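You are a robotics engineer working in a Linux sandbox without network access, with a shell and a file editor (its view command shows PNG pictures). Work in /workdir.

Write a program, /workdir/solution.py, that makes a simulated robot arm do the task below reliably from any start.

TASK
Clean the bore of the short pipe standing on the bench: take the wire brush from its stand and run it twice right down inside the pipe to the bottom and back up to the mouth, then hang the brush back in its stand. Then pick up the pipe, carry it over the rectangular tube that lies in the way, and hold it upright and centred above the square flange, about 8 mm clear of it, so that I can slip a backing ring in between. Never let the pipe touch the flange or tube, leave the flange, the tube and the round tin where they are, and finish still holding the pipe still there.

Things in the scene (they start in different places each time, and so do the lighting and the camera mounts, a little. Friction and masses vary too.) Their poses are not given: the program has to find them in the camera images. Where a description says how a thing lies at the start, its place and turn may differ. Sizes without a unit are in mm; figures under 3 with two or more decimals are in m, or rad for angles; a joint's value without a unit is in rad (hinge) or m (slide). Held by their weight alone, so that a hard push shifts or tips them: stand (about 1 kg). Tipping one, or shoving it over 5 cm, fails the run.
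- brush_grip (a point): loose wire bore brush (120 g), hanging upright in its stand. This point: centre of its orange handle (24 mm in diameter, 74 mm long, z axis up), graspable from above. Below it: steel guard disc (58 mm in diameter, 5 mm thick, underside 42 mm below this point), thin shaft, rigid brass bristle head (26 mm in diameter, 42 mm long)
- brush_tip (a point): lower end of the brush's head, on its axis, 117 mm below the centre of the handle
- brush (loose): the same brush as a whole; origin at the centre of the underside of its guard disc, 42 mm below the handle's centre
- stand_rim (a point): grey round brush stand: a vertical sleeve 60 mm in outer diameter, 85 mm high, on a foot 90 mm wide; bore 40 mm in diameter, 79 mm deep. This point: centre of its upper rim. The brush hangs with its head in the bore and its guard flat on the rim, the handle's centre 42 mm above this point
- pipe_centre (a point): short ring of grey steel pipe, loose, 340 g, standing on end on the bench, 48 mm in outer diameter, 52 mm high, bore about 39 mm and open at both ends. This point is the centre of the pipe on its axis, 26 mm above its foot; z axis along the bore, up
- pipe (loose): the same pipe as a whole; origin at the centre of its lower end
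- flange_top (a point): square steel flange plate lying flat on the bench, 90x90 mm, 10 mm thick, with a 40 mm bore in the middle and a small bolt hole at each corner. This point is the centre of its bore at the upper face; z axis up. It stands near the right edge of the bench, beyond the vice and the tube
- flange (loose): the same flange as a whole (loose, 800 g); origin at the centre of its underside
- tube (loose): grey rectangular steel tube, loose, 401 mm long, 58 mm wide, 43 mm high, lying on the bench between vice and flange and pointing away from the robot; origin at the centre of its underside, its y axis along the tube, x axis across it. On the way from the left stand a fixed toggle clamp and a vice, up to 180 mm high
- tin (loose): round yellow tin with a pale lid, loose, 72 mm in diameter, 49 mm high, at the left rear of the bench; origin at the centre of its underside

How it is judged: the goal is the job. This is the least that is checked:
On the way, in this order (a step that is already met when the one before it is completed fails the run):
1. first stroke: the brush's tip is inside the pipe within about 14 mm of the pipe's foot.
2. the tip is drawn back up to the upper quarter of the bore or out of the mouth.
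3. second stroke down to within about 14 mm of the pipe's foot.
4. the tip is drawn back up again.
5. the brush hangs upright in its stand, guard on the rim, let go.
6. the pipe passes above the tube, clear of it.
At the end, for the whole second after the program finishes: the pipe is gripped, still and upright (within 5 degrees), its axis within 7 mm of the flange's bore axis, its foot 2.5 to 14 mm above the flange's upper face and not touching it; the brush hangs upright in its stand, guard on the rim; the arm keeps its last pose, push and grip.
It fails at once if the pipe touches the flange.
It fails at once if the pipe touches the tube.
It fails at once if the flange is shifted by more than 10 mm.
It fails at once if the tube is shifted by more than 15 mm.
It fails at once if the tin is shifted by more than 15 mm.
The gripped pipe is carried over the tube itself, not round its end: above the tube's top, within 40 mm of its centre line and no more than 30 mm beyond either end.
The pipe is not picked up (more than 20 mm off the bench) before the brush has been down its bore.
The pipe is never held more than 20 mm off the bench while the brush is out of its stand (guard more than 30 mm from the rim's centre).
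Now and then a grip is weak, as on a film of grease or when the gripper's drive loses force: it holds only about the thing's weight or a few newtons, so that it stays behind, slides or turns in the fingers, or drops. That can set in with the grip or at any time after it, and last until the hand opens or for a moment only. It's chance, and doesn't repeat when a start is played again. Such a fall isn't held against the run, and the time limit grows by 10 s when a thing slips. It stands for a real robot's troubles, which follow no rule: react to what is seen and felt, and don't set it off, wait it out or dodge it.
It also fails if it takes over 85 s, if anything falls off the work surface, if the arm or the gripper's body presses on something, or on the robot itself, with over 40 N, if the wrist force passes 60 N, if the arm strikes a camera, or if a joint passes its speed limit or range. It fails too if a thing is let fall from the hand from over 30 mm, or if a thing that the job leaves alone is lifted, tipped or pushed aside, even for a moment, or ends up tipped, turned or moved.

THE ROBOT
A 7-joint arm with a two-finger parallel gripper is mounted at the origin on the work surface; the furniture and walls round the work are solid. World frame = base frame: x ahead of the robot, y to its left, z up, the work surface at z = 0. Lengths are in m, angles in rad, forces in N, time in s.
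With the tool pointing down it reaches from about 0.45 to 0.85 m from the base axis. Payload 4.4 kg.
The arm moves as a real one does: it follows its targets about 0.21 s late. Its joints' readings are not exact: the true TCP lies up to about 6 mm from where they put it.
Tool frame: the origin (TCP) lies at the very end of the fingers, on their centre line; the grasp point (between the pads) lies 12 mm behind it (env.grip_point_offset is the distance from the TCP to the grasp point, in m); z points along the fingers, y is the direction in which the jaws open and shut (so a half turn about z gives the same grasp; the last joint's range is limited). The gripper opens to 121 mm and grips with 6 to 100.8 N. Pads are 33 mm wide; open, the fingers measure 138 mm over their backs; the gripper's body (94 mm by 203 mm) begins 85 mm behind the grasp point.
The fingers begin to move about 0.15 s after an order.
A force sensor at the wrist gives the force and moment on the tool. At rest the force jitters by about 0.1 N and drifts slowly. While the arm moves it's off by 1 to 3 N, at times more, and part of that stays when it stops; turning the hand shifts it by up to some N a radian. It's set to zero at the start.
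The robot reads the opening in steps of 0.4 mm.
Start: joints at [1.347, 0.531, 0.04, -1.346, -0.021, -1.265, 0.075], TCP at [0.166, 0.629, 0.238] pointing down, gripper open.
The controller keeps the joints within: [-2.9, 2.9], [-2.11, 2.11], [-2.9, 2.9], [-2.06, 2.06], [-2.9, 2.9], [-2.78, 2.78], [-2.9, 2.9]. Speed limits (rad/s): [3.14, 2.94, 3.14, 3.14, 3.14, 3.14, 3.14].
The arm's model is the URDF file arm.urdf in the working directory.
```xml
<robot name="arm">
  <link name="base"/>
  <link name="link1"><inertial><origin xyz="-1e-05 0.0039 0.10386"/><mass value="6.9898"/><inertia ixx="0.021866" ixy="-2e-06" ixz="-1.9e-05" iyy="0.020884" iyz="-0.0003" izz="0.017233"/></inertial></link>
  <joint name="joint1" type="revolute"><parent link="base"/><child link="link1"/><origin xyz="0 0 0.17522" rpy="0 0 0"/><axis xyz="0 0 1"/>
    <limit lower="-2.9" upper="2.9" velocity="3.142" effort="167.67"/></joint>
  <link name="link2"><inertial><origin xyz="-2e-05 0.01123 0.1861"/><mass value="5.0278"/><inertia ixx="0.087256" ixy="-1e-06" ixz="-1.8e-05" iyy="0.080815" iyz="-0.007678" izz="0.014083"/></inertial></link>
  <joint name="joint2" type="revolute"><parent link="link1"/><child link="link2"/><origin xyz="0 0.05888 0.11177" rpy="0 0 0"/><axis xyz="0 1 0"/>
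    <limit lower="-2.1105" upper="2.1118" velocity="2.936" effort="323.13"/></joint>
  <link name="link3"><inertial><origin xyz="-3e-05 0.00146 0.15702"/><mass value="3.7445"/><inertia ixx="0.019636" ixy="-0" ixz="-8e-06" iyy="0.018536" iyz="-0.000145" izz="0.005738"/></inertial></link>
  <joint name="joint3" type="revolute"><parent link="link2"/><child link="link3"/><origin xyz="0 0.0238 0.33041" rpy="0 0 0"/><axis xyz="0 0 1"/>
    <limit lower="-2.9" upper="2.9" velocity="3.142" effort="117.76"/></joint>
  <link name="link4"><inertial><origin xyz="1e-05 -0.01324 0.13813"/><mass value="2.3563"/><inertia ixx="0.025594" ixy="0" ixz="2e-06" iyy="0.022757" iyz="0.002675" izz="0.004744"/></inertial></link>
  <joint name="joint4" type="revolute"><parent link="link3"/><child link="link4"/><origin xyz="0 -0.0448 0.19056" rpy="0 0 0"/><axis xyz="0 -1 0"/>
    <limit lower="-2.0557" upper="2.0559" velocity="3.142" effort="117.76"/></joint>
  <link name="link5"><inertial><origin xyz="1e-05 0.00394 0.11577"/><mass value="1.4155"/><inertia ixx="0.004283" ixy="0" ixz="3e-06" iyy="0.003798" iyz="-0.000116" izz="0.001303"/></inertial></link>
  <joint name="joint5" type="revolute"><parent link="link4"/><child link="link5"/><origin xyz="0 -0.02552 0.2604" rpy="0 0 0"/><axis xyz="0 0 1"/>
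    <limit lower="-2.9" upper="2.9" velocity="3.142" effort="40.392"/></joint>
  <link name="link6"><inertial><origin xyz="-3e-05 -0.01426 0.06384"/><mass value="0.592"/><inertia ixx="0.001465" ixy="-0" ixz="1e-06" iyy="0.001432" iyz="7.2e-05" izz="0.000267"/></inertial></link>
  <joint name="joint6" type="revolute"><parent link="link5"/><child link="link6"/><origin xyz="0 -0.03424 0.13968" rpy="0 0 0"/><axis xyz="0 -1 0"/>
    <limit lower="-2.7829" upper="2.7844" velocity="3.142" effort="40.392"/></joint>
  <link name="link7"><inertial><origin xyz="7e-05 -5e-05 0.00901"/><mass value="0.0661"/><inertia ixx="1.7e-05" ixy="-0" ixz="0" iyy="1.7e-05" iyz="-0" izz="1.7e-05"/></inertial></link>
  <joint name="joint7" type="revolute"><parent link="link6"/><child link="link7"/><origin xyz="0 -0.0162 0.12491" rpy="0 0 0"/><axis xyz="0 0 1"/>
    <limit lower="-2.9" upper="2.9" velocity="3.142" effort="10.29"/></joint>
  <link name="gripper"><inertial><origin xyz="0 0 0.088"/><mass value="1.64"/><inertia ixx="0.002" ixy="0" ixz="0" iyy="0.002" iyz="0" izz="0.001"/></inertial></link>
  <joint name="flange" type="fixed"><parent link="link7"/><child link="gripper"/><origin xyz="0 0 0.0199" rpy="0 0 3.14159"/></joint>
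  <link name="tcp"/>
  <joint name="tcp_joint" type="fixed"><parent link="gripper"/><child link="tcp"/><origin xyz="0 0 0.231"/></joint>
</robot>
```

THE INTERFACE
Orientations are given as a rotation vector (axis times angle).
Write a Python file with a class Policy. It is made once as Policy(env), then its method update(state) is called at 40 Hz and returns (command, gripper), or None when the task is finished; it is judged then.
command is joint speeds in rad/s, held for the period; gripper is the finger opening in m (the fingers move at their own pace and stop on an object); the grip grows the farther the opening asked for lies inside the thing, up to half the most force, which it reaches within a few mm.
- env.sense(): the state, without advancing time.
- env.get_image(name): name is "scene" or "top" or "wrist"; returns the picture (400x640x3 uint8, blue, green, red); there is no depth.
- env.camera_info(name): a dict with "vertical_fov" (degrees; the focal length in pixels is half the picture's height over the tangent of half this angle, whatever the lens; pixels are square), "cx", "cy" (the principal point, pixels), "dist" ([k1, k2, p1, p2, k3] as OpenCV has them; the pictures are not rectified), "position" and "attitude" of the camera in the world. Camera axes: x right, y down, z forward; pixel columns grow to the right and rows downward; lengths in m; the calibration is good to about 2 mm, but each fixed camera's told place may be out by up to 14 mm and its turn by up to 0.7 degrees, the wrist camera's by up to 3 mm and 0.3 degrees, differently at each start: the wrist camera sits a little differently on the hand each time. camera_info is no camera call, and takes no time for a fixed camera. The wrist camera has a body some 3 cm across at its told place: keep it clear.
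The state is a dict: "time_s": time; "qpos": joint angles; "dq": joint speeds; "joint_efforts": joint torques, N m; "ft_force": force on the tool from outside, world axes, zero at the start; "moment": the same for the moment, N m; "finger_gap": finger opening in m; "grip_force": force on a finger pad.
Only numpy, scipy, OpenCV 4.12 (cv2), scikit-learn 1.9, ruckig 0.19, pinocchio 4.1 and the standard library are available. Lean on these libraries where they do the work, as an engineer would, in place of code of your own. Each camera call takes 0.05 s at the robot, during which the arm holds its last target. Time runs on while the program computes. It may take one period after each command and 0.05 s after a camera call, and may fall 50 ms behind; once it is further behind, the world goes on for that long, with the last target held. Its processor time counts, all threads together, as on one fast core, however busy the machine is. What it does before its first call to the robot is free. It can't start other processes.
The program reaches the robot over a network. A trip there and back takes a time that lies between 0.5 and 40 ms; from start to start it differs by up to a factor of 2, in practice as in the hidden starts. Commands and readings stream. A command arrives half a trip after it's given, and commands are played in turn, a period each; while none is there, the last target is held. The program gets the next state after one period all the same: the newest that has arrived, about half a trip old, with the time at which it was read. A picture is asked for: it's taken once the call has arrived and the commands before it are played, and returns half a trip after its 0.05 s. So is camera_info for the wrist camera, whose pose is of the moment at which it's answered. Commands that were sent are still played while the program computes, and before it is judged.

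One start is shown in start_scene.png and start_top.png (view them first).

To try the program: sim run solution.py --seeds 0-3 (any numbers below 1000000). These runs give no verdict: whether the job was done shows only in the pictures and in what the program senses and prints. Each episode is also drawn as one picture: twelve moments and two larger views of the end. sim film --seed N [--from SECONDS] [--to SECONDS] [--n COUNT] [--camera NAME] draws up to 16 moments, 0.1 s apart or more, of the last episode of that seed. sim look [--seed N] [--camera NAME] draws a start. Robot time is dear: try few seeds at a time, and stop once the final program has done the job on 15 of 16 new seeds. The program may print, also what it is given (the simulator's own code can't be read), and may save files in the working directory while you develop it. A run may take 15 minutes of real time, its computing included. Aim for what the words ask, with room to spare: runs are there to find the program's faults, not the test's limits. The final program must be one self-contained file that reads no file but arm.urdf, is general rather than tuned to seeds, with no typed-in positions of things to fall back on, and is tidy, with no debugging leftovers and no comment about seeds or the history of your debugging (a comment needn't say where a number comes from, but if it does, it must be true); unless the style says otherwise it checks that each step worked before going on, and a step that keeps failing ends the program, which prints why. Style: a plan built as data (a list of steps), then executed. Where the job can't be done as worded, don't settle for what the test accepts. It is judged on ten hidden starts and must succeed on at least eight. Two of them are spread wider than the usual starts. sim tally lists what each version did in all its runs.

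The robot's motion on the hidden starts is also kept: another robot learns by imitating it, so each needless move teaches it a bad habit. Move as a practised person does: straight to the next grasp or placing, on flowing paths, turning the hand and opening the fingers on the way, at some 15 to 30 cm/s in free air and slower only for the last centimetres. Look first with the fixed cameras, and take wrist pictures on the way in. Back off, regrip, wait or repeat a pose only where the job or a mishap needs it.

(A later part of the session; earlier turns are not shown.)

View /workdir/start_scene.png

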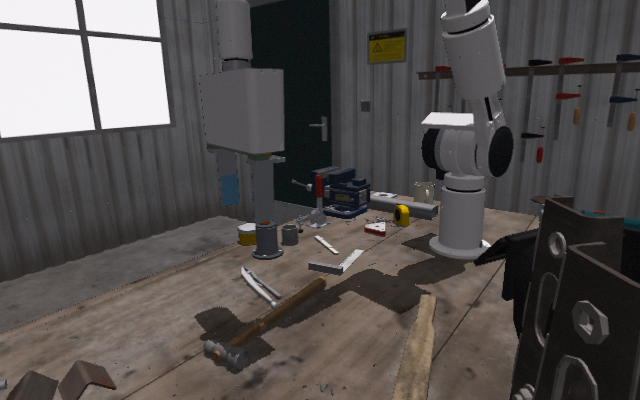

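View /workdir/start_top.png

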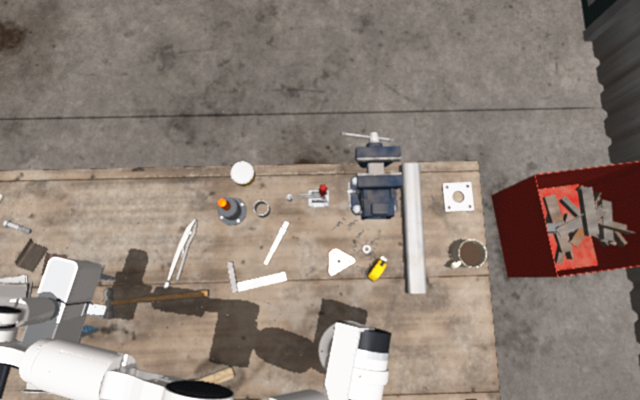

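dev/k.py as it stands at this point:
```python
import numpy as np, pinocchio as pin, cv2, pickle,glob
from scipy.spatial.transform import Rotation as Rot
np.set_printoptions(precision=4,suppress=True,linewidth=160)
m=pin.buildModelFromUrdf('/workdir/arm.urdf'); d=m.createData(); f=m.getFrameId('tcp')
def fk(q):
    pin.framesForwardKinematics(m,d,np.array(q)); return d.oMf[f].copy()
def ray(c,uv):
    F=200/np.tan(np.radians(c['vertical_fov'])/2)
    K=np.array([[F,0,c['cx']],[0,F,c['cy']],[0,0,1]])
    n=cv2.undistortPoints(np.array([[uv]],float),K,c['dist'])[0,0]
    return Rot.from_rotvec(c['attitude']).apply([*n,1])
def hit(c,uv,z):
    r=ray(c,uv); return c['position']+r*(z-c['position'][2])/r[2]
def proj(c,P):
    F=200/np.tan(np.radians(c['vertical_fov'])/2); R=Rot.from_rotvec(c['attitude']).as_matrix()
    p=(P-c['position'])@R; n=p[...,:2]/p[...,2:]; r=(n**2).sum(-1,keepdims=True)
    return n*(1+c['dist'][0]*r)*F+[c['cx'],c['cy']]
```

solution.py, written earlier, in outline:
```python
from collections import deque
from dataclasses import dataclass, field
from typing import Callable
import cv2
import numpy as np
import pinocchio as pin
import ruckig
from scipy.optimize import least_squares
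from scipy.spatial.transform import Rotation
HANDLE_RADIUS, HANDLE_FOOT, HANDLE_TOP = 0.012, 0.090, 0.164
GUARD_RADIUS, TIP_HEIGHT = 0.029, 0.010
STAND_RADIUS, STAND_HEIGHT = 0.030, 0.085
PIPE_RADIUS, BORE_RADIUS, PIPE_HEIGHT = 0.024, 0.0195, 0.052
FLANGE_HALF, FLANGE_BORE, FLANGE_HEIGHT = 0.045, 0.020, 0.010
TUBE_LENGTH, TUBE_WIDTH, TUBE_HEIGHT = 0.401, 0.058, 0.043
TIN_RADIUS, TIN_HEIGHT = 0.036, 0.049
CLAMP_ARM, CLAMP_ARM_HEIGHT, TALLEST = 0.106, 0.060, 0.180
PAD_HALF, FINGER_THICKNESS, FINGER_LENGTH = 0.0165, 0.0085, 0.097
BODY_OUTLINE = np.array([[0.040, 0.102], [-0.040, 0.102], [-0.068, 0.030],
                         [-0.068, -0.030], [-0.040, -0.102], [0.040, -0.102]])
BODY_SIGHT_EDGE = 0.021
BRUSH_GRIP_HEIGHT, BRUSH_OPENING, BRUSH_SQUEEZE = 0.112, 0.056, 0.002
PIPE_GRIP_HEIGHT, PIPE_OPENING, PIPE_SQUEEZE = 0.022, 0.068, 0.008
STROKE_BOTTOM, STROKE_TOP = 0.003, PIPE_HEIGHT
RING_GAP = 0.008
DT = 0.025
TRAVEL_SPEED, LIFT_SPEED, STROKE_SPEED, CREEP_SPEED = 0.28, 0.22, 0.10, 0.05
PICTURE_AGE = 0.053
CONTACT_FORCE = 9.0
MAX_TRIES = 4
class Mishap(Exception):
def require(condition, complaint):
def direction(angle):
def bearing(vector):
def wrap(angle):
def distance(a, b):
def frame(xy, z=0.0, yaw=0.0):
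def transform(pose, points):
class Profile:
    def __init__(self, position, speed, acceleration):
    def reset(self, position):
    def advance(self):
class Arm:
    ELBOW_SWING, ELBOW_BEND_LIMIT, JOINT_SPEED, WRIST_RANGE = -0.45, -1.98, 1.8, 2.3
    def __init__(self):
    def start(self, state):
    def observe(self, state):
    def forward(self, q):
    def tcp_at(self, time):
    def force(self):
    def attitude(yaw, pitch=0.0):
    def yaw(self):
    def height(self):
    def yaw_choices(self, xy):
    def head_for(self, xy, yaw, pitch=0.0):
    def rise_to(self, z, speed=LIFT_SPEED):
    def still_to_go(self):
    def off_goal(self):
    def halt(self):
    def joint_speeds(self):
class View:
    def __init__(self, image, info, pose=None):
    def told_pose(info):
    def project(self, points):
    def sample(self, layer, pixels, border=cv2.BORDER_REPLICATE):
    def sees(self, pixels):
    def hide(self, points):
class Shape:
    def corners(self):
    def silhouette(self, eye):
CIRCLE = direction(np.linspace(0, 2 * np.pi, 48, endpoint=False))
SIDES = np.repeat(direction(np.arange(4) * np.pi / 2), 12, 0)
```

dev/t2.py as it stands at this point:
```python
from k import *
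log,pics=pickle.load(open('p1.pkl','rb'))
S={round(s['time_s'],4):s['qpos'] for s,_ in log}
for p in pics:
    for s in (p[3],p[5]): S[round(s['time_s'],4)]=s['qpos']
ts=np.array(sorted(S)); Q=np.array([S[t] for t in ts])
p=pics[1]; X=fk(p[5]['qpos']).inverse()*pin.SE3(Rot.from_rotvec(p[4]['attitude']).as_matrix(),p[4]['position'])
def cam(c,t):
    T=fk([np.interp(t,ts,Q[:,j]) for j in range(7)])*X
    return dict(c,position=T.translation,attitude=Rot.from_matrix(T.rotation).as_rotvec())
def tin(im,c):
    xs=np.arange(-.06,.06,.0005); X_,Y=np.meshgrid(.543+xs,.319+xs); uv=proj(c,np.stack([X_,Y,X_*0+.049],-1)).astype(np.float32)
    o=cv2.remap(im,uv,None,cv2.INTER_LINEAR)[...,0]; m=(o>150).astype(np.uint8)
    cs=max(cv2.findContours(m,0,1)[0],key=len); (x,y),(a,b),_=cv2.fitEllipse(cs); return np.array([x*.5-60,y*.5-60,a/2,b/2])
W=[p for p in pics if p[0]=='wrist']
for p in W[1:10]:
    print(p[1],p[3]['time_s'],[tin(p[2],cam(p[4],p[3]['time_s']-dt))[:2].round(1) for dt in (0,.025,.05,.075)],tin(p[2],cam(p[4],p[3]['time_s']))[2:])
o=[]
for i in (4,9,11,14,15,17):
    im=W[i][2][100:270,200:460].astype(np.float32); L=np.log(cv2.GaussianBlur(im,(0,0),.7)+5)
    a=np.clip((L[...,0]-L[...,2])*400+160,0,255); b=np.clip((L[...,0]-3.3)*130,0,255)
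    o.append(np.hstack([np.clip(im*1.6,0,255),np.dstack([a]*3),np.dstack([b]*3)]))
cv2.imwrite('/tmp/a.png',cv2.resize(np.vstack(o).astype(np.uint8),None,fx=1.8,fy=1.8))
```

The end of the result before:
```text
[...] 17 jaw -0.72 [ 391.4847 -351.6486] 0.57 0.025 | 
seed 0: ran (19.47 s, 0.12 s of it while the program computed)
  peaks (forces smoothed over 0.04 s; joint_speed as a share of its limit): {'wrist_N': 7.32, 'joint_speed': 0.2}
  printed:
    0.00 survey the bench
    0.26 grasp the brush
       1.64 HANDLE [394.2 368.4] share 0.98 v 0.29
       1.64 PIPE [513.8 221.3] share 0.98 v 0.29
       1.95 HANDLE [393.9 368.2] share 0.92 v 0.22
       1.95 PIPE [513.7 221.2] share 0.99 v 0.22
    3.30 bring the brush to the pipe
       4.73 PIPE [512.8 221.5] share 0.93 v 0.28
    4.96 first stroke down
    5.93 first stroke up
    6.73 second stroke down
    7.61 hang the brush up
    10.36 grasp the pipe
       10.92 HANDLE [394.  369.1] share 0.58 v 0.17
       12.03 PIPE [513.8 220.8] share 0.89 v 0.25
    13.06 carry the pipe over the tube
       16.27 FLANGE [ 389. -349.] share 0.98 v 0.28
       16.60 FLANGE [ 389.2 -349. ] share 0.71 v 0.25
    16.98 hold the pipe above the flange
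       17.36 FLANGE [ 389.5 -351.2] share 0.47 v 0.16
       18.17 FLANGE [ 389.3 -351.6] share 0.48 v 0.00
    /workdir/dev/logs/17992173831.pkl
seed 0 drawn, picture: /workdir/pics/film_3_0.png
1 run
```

```bash
cd /workdir/dev; cat > show.py <<'E'
import sys; sys.path.insert(0,'/workdir')
from k import *
import solution as S
f_=sys.argv[1] if len(sys.argv)>1 else sorted(glob.glob('logs/*'))[-1]
L=pickle.load(open(f_,'rb'))
o=[]
for p in L['pics']:
    im=cv2.resize(np.clip(p['im'][110:270,230:430]*1.5,0,255).astype(np.uint8),None,fx=2.4,fy=2.4,interpolation=cv2.INTER_CUBIC)
    cv2.putText(im,f"{p['t']:.2f} {p['step']}",(3,14),0,.5,(0,255,255)); o.append(im)
while len(o)%4:o.append(o[0]*0)
cv2.imwrite('/tmp/a.png',np.vstack([np.hstack(o[i:i+4]) for i in range(0,len(o),4)]))
if len(sys.argv)>3:
  for s in L['log'][::int(sys.argv[4]) if len(sys.argv)>4 else 1]:
    if float(sys.argv[2])<=s['time_s']<=float(sys.argv[3]): print(f"{s['time_s']:.2f}",s['step'][:12],(s['tcp']*1e3).round(1),(s['cmd'][[2,3]]).round(2),s['ft_force'].round(1),s['moment'].round(2),round(s['finger_gap']*1e3,1),round(s['grip_force'],1))
E
python3 show.py logs/17992173831.pkl 0 30 5
```

View /tmp/a.png

View /workdir/pics/film_3_0.png

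```text
0.00 survey the b [165.6 628.5 238. ] [1.31 0.  ] [0. 0. 0.] [-0. -0. -0.] 121.0 0.0
0.36 grasp the br [165.6 628.6 238.2] [1.31 0.  ] [-0.1 -0.1  0.1] [ 0.   -0.01  0.01] 121.0 0.0
0.48 grasp the br [166.3 627.7 238.6] [1.26 0.  ] [-0.4  0.3 -0.3] [ 0.04  0.04 -0.  ] 115.3 0.0
0.61 grasp the br [171.6 622.5 238.2] [1.19 0.  ] [-1.4  1.4  0.3] [ 0.11  0.08 -0.  ] 96.3 0.0
0.73 grasp the br [184.5 607.7 237.3] [1.1 0. ] [-1.7  0.4 -0.5] [0.1  0.08 0.  ] 75.9 0.0
0.86 grasp the br [204.  586.1 237.8] [1.01 0.  ] [ 0.3 -1.2 -0.2] [0.03 0.03 0.01] 58.7 0.0
0.98 grasp the br [226.9 561.4 238.3] [0.93 0.  ] [-0.7 -0.5 -1.2] [ 0.01 -0.01 -0.01] 56.2 0.0
1.11 grasp the br [250.2 535.8 238.5] [0.84 0.  ] [ 0.4  0.6 -0.4] [ 0.   -0.01 -0.  ] 55.8 0.0
1.23 grasp the br [273.7 509.9 238.6] [0.76 0.  ] [ 0.2  0.4 -0.4] [-0.01 -0.01 -0.  ] 55.8 0.0
1.36 grasp the br [297.2 483.9 238.6] [0.67 0.  ] [ 0.2  1.9 -1.2] [ 0.01 -0.02 -0.  ] 55.8 0.0
1.48 grasp the br [320.7 458.  237.8] [0.58 0.  ] [0.7 0.3 1. ] [-0.01 -0.01  0.01] 55.8 0.0
1.67 grasp the br [355.3 419.8 229. ] [0.5 0. ] [ 2.1 -1.6  0.1] [-0.08 -0.11 -0.01] 55.8 0.0
1.79 grasp the br [373.2 399.2 219.6] [0.45 0.  ] [-0.3  0.1 -0.1] [-0.03 -0.03 -0.  ] 55.8 0.0
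1.98 grasp the br [394.1 374.7 198.8] [0.44 0.  ] [ 1.7 -2.  -0.6] [-0.11 -0.14 -0.02] 55.8 0.0
2.10 grasp the br [399.9 366.1 187.2] [0.43 0.  ] [ 1.2 -1.2 -0.4] [-0.09 -0.1  -0.01] 55.8 0.0
2.23 grasp the br [399.4 364.9 181.8] [0.43 0.  ] [ 0.4 -0.8 -0.6] [-0.05 -0.06 -0.01] 55.8 0.0
2.35 grasp the br [396.2 367.3 180.9] [0.43 0.  ] [ 0.6 -0.5 -0.1] [-0.02 -0.01 -0.01] 55.8 0.0
2.48 grasp the br [394.9 369.  176.8] [0.43 0.  ] [ 0.3 -0.2  0.9] [-0.02 -0.01 -0.01] 55.8 0.0
2.60 grasp the br [394.5 369.2 162.7] [0.43 0.  ] [ 0.4 -1.   0.6] [-0.03 -0.03 -0.01] 55.8 0.0
2.73 grasp the br [393.9 368.9 141.7] [0.43 0.  ] [ 1.1  0.1 -1.7] [-0.03 -0.03  0.  ] 55.8 0.0
2.85 grasp the br [393.4 368.2 124. ] [0.43 0.  ] [ 0.7 -1.2 -1. ] [-0.03 -0.03 -0.  ] 55.8 0.0
2.98 grasp the br [393.7 368.  115.7] [0.43 0.  ] [ 0.8 -0.5 -0.8] [-0.01 -0.04 -0.01] 55.8 0.0
3.10 grasp the br [394.2 368.4 113.9] [0.43 0.  ] [ 1.2 -0.  -0.3] [-0.03 -0.04 -0.01] 46.9 0.0
3.23 grasp the br [394.4 368.6 113.4] [0.43 0.  ] [ 1.  -0.7 -0.1] [-0.03 -0.04 -0.01] 27.6 0.0
3.35 bring the br [394.4 368.5 113.2] [0.43 0.  ] [ 0.2 -0.2  6.2] [ 0.04  0.1  -0.01] 23.3 47.4
3.48 bring the br [394.4 368.5 113.2] [0.43 0.  ] [1.1 0.3 2.9] [ 0.18 -0.09  0.  ] 23.3 49.0
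3.60 bring the br [393.2 367.8 114.9] [0.43 0.  ] [ 0.  -0.6 -3.4] [-0.04  0.   -0.01] 23.3 49.0
3.73 bring the br [393.1 367.8 127.3] [0.43 0.  ] [-0.3 -0.6 -2.7] [-0.02 -0.02 -0.01] 23.3 49.0
3.85 bring the br [393.8 368.6 149.9] [0.43 0.  ] [ 1.3 -0.6 -1.3] [-0.01 -0.03 -0.  ] 23.3 49.0
3.98 bring the br [394.3 369.1 174.7] [0.43 0.  ] [ 0.5 -0.6 -0.8] [-0.02 -0.03 -0.01] 23.3 49.0
4.10 bring the br [394.8 369.  193.9] [0.43 0.  ] [ 0.8 -0.8  0.1] [-0.01 -0.01 -0.01] 23.3 49.0
4.22 bring the br [397.5 365.  202.5] [0.43 0.  ] [ 0.1  0.  -0.2] [ 0.11  0.07 -0.01] 23.3 49.0
4.35 bring the br [408.3 351.2 204.7] [0.43 0.  ] [-0.1 -0.2 -2.1] [ 0.07  0.08 -0.  ] 23.3 49.0
4.47 bring the br [426.3 329.4 205.7] [0.43 0.  ] [ 0.7  1.1 -2.3] [ 0.04  0.02 -0.01] 23.3 49.0
4.60 bring the br [447.6 303.8 206.6] [0.43 0.  ] [ 1.2  0.3 -1.3] [ 0.02 -0.01 -0.01] 23.3 49.0
4.78 bring the br [479.2 264.9 204.7] [0.43 0.  ] [ 1.5 -2.3 -1.5] [-0.16 -0.17 -0.  ] 23.3 49.1
4.91 bring the br [493.7 245.6 199.9] [0.43 0.  ] [ 1.8 -1.1 -0.4] [-0.05 -0.05 -0.01] 23.3 49.0
5.03 first stroke [505.8 231.4 190.2] [0.43 0.  ] [ 2.1 -1.6 -1. ] [-0.11 -0.14 -0.  ] 23.3 49.0
5.16 first stroke [511.4 224.2 177.2] [0.43 0.  ] [-0.1 -1.8 -2.6] [-0.09 -0.06 -0.  ] 23.3 49.0
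5.28 first stroke [513.1 222.4 165.1] [0.43 0.  ] [ 1.3 -1.  -1.6] [-0.03 -0.05 -0.  ] 23.3 49.0
5.41 first stroke [513.6 222.2 153.2] [0.43 0.  ] [ 0.3  0.1 -1.8] [-0.02 -0.03 -0.  ] 23.3 49.0
5.53 first stroke [513.8 222.1 140.8] [0.43 0.  ] [ 0.9 -0.7 -1. ] [-0.01 -0.03 -0.01] 23.3 49.0
5.66 first stroke [513.9 221.9 128.2] [0.43 0.  ] [ 1.2 -0.3 -1. ] [-0.02 -0.03 -0.  ] 23.3 49.0
5.78 first stroke [513.9 221.7 116.5] [0.43 0.  ] [ 0.9 -1.1 -1.4] [-0.01 -0.02 -0.  ] 23.3 49.0
5.91 first stroke [513.7 221.5 109.6] [0.43 0.  ] [ 0.8 -0.7 -1.7] [-0.02 -0.02 -0.01] 23.3 49.0
6.03 first stroke [514.  221.6 107.7] [0.43 0.  ] [ 0.8 -0.3 -1.4] [-0.   -0.02 -0.  ] 23.3 49.0
6.16 first stroke [514.1 221.7 107.6] [0.43 0.  ] [ 0.8 -0.1 -1.9] [-0.   -0.05 -0.01] 23.3 49.0
6.28 first stroke [513.2 221.1 111.9] [0.43 0.  ] [-0.3 -0.5 -2.2] [-0.02  0.   -0.01] 23.3 49.0
6.41 first stroke [514.  221.1 122.6] [0.43 0.  ] [ 0.6 -0.5 -1.5] [-0.01 -0.03 -0.01] 23.3 49.0
6.53 first stroke [514.4 221.2 135. ] [0.43 0.  ] [-0.  -1.2 -1.1] [-0.02 -0.03 -0.02] 23.3 49.0
6.66 first stroke [514.5 221.5 146.4] [0.43 0.  ] [ 1.6 -0.1 -0.6] [-0.01 -0.03 -0.01] 23.3 49.0
6.78 second strok [514.5 221.7 152.8] [0.43 0.  ] [ 0.2 -0.5 -0.7] [-0.01 -0.01 -0.01] 23.3 49.0
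6.91 second strok [514.1 221.6 154.4] [0.43 0.  ] [ 0.3 -0.1 -1. ] [-0.01 -0.02 -0.  ] 23.3 49.0
7.03 second strok [514.5 221.7 152.8] [0.43 0.  ] [ 1.2 -1.2 -0.3] [-0.03 -0.04 -0.  ] 23.3 49.0
7.16 second strok [514.4 222.1 144.2] [0.43 0.  ] [1.1 0.4 0.4] [-0.01 -0.03 -0.01] 23.3 49.0
7.28 second strok [513.8 222.3 132.1] [0.43 0.  ] [ 0.9 -0.5 -1.3] [-0.01 -0.02 -0.01] 23.3 49.0
7.41 second strok [513.6 222.2 120. ] [0.43 0.  ] [ 0.3  0.  -1.3] [-0.   -0.03 -0.01] 23.3 49.0
7.53 second strok [513.5 221.8 111.1] [0.43 0.  ] [ 0.9  0.  -2. ] [-0.   -0.03 -0.01] 23.3 49.0
7.66 hang the bru [513.8 221.6 108. ] [0.43 0.  ] [ 0.8 -0.2 -1.6] [-0.   -0.03 -0.01] 23.3 49.0
7.78 hang the bru [514.1 221.7 107.5] [0.43 0.  ] [ 1.1 -0.1 -1.7] [-0.   -0.04 -0.01] 23.3 49.0
7.91 hang the bru [513.4 221.4 109.4] [0.43 0.  ] [ 0.6  0.3 -2.3] [-0.01 -0.02 -0.01] 23.3 49.0
8.03 hang the bru [513.3 220.8 122. ] [0.43 0.  ] [ 0.6 -0.9 -3. ] [-0.01 -0.02 -0.01] 23.3 49.0
8.16 hang the bru [514.3 221.1 144.5] [0.43 0.  ] [ 0.  -0.7 -1.7] [-0.02 -0.04 -0.01] 23.3 49.0
8.28 hang the bru [514.8 221.5 169.8] [0.43 0.  ] [ 1.4 -0.4 -1.2] [-0.02 -0.04 -0.  ] 23.3 49.0
8.41 hang the bru [513.2 223.4 190.8] [0.43 0.  ] [ 1.5 -1.6  0.4] [-0.12 -0.12 -0.01] 23.3 49.0
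8.53 hang the bru [504.2 232.8 201.7] [0.43 0.  ] [ 1.7 -0.8 -0.9] [-0.14 -0.14 -0.  ] 23.3 49.0
8.66 hang the bru [488.5 252.2 205.6] [0.43 0.  ] [ 1.1 -3.  -2.1] [-0.09 -0.06 -0.  ] 23.3 49.0
8.78 hang the bru [469.3 276.7 206.8] [0.43 0.  ] [ 2.6 -0.5 -1.1] [-0.04 -0.03 -0.01] 23.3 49.0
8.91 hang the bru [449.5 303.2 207.2] [0.43 0.  ] [ 0.6 -1.4 -0.8] [-0.02 -0.04 -0.01] 23.3 49.0
9.03 hang the bru [429.6 329.5 207.2] [0.43 0.  ] [ 0.7 -0.9  0.8] [ 0.03 -0.02 -0.01] 23.3 49.0
9.16 hang the bru [411.4 351.1 206.9] [0.43 0.  ] [ 0.3  0.8 -0.7] [ 0.12  0.06 -0.01] 23.3 49.0
9.28 hang the bru [400.5 363.1 204.9] [0.43 0.  ] [ 0.2  0.2 -0.2] [ 0.07  0.06 -0.01] 23.3 49.0
9.41 hang the bru [396.9 367.3 195.9] [0.43 0.  ] [-0.2 -0.3  1.1] [ 0.01  0.02 -0.  ] 23.3 49.0
9.53 hang the bru [395.8 368.2 176.5] [0.43 0.  ] [ 1.3 -0.6 -1. ] [-0.04 -0.04 -0.01] 23.3 49.0
9.66 hang the bru [394.8 368.7 152.1] [0.43 0.  ] [ 1.4 -1.2 -1. ] [-0.   -0.02 -0.  ] 23.3 49.0
9.78 hang the bru [394.1 368.4 130.8] [0.43 0.  ] [ 0.6 -0.4 -2.5] [-0.03 -0.02 -0.  ] 23.3 49.0
9.91 hang the bru [394.1 368.2 119.4] [0.43 0.  ] [ 0.4 -0.3 -2.3] [-0.03 -0.02 -0.01] 23.3 49.0
10.03 hang the bru [394.6 368.7 116.3] [0.43 0.  ] [ 0.6 -0.  -1.9] [-0.01 -0.02  0.  ] 23.3 49.0
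10.16 hang the bru [394.7 369.1 115.4] [0.43 0.  ] [ 0.8  0.  -1.1] [-0.01 -0.03 -0.01] 23.3 49.0
10.28 hang the bru [394.7 369.  114.8] [0.43 0.  ] [ 0.9 -0.4 -1.2] [-0.03 -0.03 -0.01] 23.3 49.0
10.41 grasp the pi [394.8 368.9 114.6] [0.43 0.  ] [ 0.6 -0.4  0.1] [-0.02 -0.03 -0.01] 35.8 0.0
10.53 grasp the pi [394.8 368.9 114.5] [0.43 0.  ] [ 0.9 -0.3 -0.1] [-0.01 -0.04 -0.01] 55.8 0.0
10.66 grasp the pi [394.  367.9 116.5] [0.43 0.  ] [ 1.2 -1.3 -1.1] [-0.04 -0.01 -0.01] 66.9 0.0
10.78 grasp the pi [394.4 367.4 129.2] [0.43 0.  ] [-0.2 -1.4 -1. ] [-0.02 -0.04 -0.  ] 68.0 0.0
10.97 grasp the pi [395.5 368.7 160.1] [0.43 0.  ] [ 1.2 -0.1  0.9] [-0.02 -0.04 -0.01] 68.0 0.0
11.09 grasp the pi [395.6 368.6 174.4] [0.43 0.  ] [ 0.6 -1.   0.4] [-0.01 -0.   -0.01] 68.0 0.0
11.22 grasp the pi [397.1 366.  182. ] [0.43 0.  ] [-1.   1.1 -0.6] [ 0.08  0.06 -0.01] 68.0 0.0
11.34 grasp the pi [406.  354.7 184.6] [0.42 0.  ] [-0.7  1.1 -0.2] [ 0.11  0.07 -0.  ] 68.0 0.0
11.47 grasp the pi [422.8 334.1 185.5] [0.42 0.  ] [-0.  -0.3 -1.8] [0.04 0.02 0.  ] 68.0 0.0
11.59 grasp the pi [443.5 308.9 185.9] [0.41 0.  ] [0.1 0.3 1. ] [ 0.01 -0.03 -0.  ] 68.0 0.0
11.72 grasp the pi [464.9 282.2 181. ] [0.41 0.  ] [ 0.5 -1.6  1.6] [-0.01 -0.04 -0.01] 68.0 0.0
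11.84 grasp the pi [486.6 257.  167.1] [0.41 0.  ] [ 0.8 -1.9  1.4] [-0.07 -0.1  -0.01] 68.0 0.0
11.97 grasp the pi [507.8 229.6 131. ] [0.41 0.  ] [ 1.8 -2.  -0.3] [-0.12 -0.11  0.  ] 68.0 0.0
12.16 grasp the pi [511.7 222.9 110.3] [0.41 0.  ] [ 1.  -0.8 -1. ] [-0.07 -0.05 -0.  ] 68.0 0.0
12.28 grasp the pi [513.5 222.1  94.3] [0.41 0.  ] [ 0.9 -0.3 -0.3] [-0.03 -0.03 -0.01] 68.0 0.0
12.41 grasp the pi [514.  222.1  77.1] [0.41 0.  ] [ 0.   0.3 -0.1] [-0.02 -0.03 -0.01] 68.0 0.0
12.53 grasp the pi [514.1 222.   56.7] [0.41 0.  ] [0.6 1.4 0.5] [-0.   -0.04 -0.  ] 68.0 0.0
12.66 grasp the pi [513.5 221.1  37.5] [0.41 0.  ] [ 1.  -0.8 -0.7] [-0.02 -0.04 -0.  ] 68.0 0.0
12.78 grasp the pi [513.3 220.7  26.9] [0.41 0.  ] [ 0.4 -0.2 -0.7] [-0.01 -0.04 -0.01] 68.0 0.0
12.91 grasp the pi [513.9 220.9  24.2] [0.41 0.  ] [ 0.7 -0.8 -0.3] [-0.01 -0.04  0.  ] 67.3 0.0
13.03 grasp the pi [514.3 221.2  23.6] [0.41 0.  ] [ 0.9 -0.7  0.2] [-0.01 -0.04 -0.01] 51.6 0.0
13.22 carry the pi [514.4 221.2  23.5] [0.41 0.  ] [-0.  -0.6  7.5] [ 0.01  0.16 -0.02] 47.3 50.4
13.34 carry the pi [514.4 221.2  23.6] [0.41 0.  ] [ 0.6 -0.3 -0.2] [ 0.03  0.04 -0.01] 47.3 50.4
13.47 carry the pi [512.5 220.1  28.2] [0.41 0.  ] [-0.4 -0.3 -4.8] [-0.03  0.05 -0.  ] 47.3 50.4
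13.59 carry the pi [512.9 219.9  45.3] [0.41 0.  ] [ 1.  -0.7 -5.2] [-0.04 -0.03 -0.  ] 47.3 50.4
13.72 carry the pi [514.1 221.   70.3] [0.41 0.  ] [ 0.3  0.5 -4. ] [ 0.01 -0.05  0.  ] 47.3 50.4
13.84 carry the pi [514.3 221.4  97.1] [0.41 0.  ] [-0. -1. -3.] [-0.02 -0.02 -0.  ] 47.3 50.4
13.97 carry the pi [514.3 221.5 124.3] [0.41 0.  ] [-0.3 -0.4 -2. ] [-0.01 -0.02 -0.01] 47.3 50.4
14.09 carry the pi [514.3 221.4 151.7] [0.4 0. ] [-0.4 -0.1 -2.4] [-0.02 -0.01 -0.  ] 47.3 50.4
14.22 carry the pi [514.  221.  178.9] [0.36 0.  ] [ 1.5 -0.2 -3.2] [ 0.04 -0.05  0.  ] 47.3 50.4
14.34 carry the pi [511.2 217.1 203.6] [0.28 0.  ] [ 1.   0.9 -1.9] [ 0.13 -0.05 -0.01] 47.3 50.4
14.47 carry the pi [506.8 204.6 220.5] [0.19 0.  ] [ 1.5  1.3 -1. ] [ 0.19 -0.05  0.  ] 47.3 50.4
14.59 carry the pi [500.9 180.4 227.5] [0.1 0. ] [ 1.   0.7 -2.9] [0.07 0.01 0.  ] 47.3 50.4
14.78 carry the pi [492.3 136.4 230.2] [0.01 0.  ] [ 0.6 -1.  -1.9] [-0.07  0.   -0.02] 47.3 50.4
14.91 carry the pi [487.9 111.1 229.6] [-0.08  0.  ] [-0.2 -1.  -4.5] [ 0.07 -0.04 -0.01] 47.3 50.4
15.03 carry the pi [482.5  80.1 229.5] [-0.17  0.  ] [ 0.5 -1.3 -3.4] [-0.   -0.02 -0.  ] 47.3 50.4
15.16 carry the pi [476.8  46.8 229.7] [-0.26  0.  ] [-0.3 -0.1 -3.6] [-0.04 -0.02 -0.01] 47.3 50.4
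15.28 carry the pi [471.   12.8 229.7] [-0.34  0.  ] [ 1.  -0.6 -3.6] [-0.04 -0.03 -0.02] 47.3 50.4
15.41 carry the pi [465.  -21.4 229.7] [-0.43  0.  ] [ 1.  -2.1 -1.9] [-0.04 -0.01 -0.02] 47.3 50.4
15.53 carry the pi [459.  -55.6 229.7] [-0.52  0.  ] [ 0.2 -1.7 -3.6] [-0.04 -0.02 -0.01] 47.3 50.4
15.66 carry the pi [452.9 -89.8 229.7] [-0.61  0.  ] [ 2.9 -2.1 -4.1] [-0.02 -0.06 -0.02] 47.3 50.4
15.78 carry the pi [ 446.5 -124.5  229.7] [-0.7  0. ] [ 1.8 -0.9 -3.4] [-0.08 -0.02 -0.02] 47.3 50.4
15.91 carry the pi [ 440.5 -158.8  229.8] [-0.76  0.  ] [ 1.7 -0.5 -4.3] [-0.04 -0.01 -0.02] 47.3 50.4
16.03 carry the pi [ 434.2 -192.9  229.8] [-0.79  0.  ] [ 1.6 -1.8 -2.9] [-0.04 -0.02 -0.02] 47.3 50.4
16.16 carry the pi [ 427.8 -226.9  229.8] [-0.82  0.  ] [ 0.6 -1.7 -3.2] [-0.05 -0.01 -0.01] 47.3 50.4
16.34 carry the pi [ 418.4 -275.   228.7] [-0.84  0.  ] [ 1.2 -4.1 -3. ] [-0.25  0.   -0.02] 47.3 50.4
16.47 carry the pi [ 413.2 -299.9  224.4] [-0.85  0.  ] [-0.5 -1.2 -1.5] [ 0.03  0.02 -0.02] 47.3 50.4
16.65 carry the pi [ 406.6 -336.5  201.1] [-0.87  0.  ] [ 0.2 -3.6 -4.3] [-0.25  0.04 -0.02] 47.3 50.4
16.77 carry the pi [ 403.8 -350.8  182.8] [-0.88  0.  ] [ 0.2 -2.6 -2.1] [-0.17 -0.06 -0.02] 47.3 50.4
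16.90 carry the pi [ 400.5 -357.5  159.7] [-0.89  0.  ] [ 1.8 -2.8 -3. ] [-0.21 -0.03 -0.02] 47.3 50.4
17.02 hold the pip [ 396.3 -356.   134.4] [-0.9  0. ] [ 0.5 -1.5 -2.5] [-0.03 -0.07 -0.01] 47.3 50.4
17.15 hold the pip [ 392.3 -352.4  112.4] [-0.9  0. ] [-0.4 -0.9 -3. ] [-0.02  0.04 -0.02] 47.3 50.4
17.27 hold the pip [ 391.3 -350.7   93. ] [-0.9  0. ] [ 0.8 -2.  -2.7] [-0.06 -0.01 -0.03] 47.3 50.4
17.46 hold the pip [ 390.6 -349.3   64.9] [-0.9  0. ] [ 0.2 -1.6 -4.8] [-0.04  0.02 -0.02] 47.3 50.4
17.58 hold the pip [ 390.4 -349.5   52.2] [-0.9  0. ] [ 0.6 -1.5 -4.6] [-0.06 -0.03 -0.02] 47.3 50.4
17.71 hold the pip [ 390.  -349.7   45.5] [-0.9  0. ] [-0.3 -1.7 -4. ] [-0.05 -0.01 -0.01] 47.3 50.4
17.83 hold the pip [ 390.2 -350.    43.6] [-0.9  0. ] [ 0.3 -1.3 -3.4] [-0.05 -0.02 -0.01] 47.3 50.4
17.96 hold the pip [ 390.3 -350.2   42.9] [-0.9  0. ] [ 0.5 -1.5 -3.3] [-0.04 -0.02 -0.01] 47.3 50.4
18.08 hold the pip [ 390.  -350.2   42.5] [-0.9  0. ] [ 0.8 -1.6 -3.3] [-0.04 -0.03 -0.02] 47.3 50.4
```

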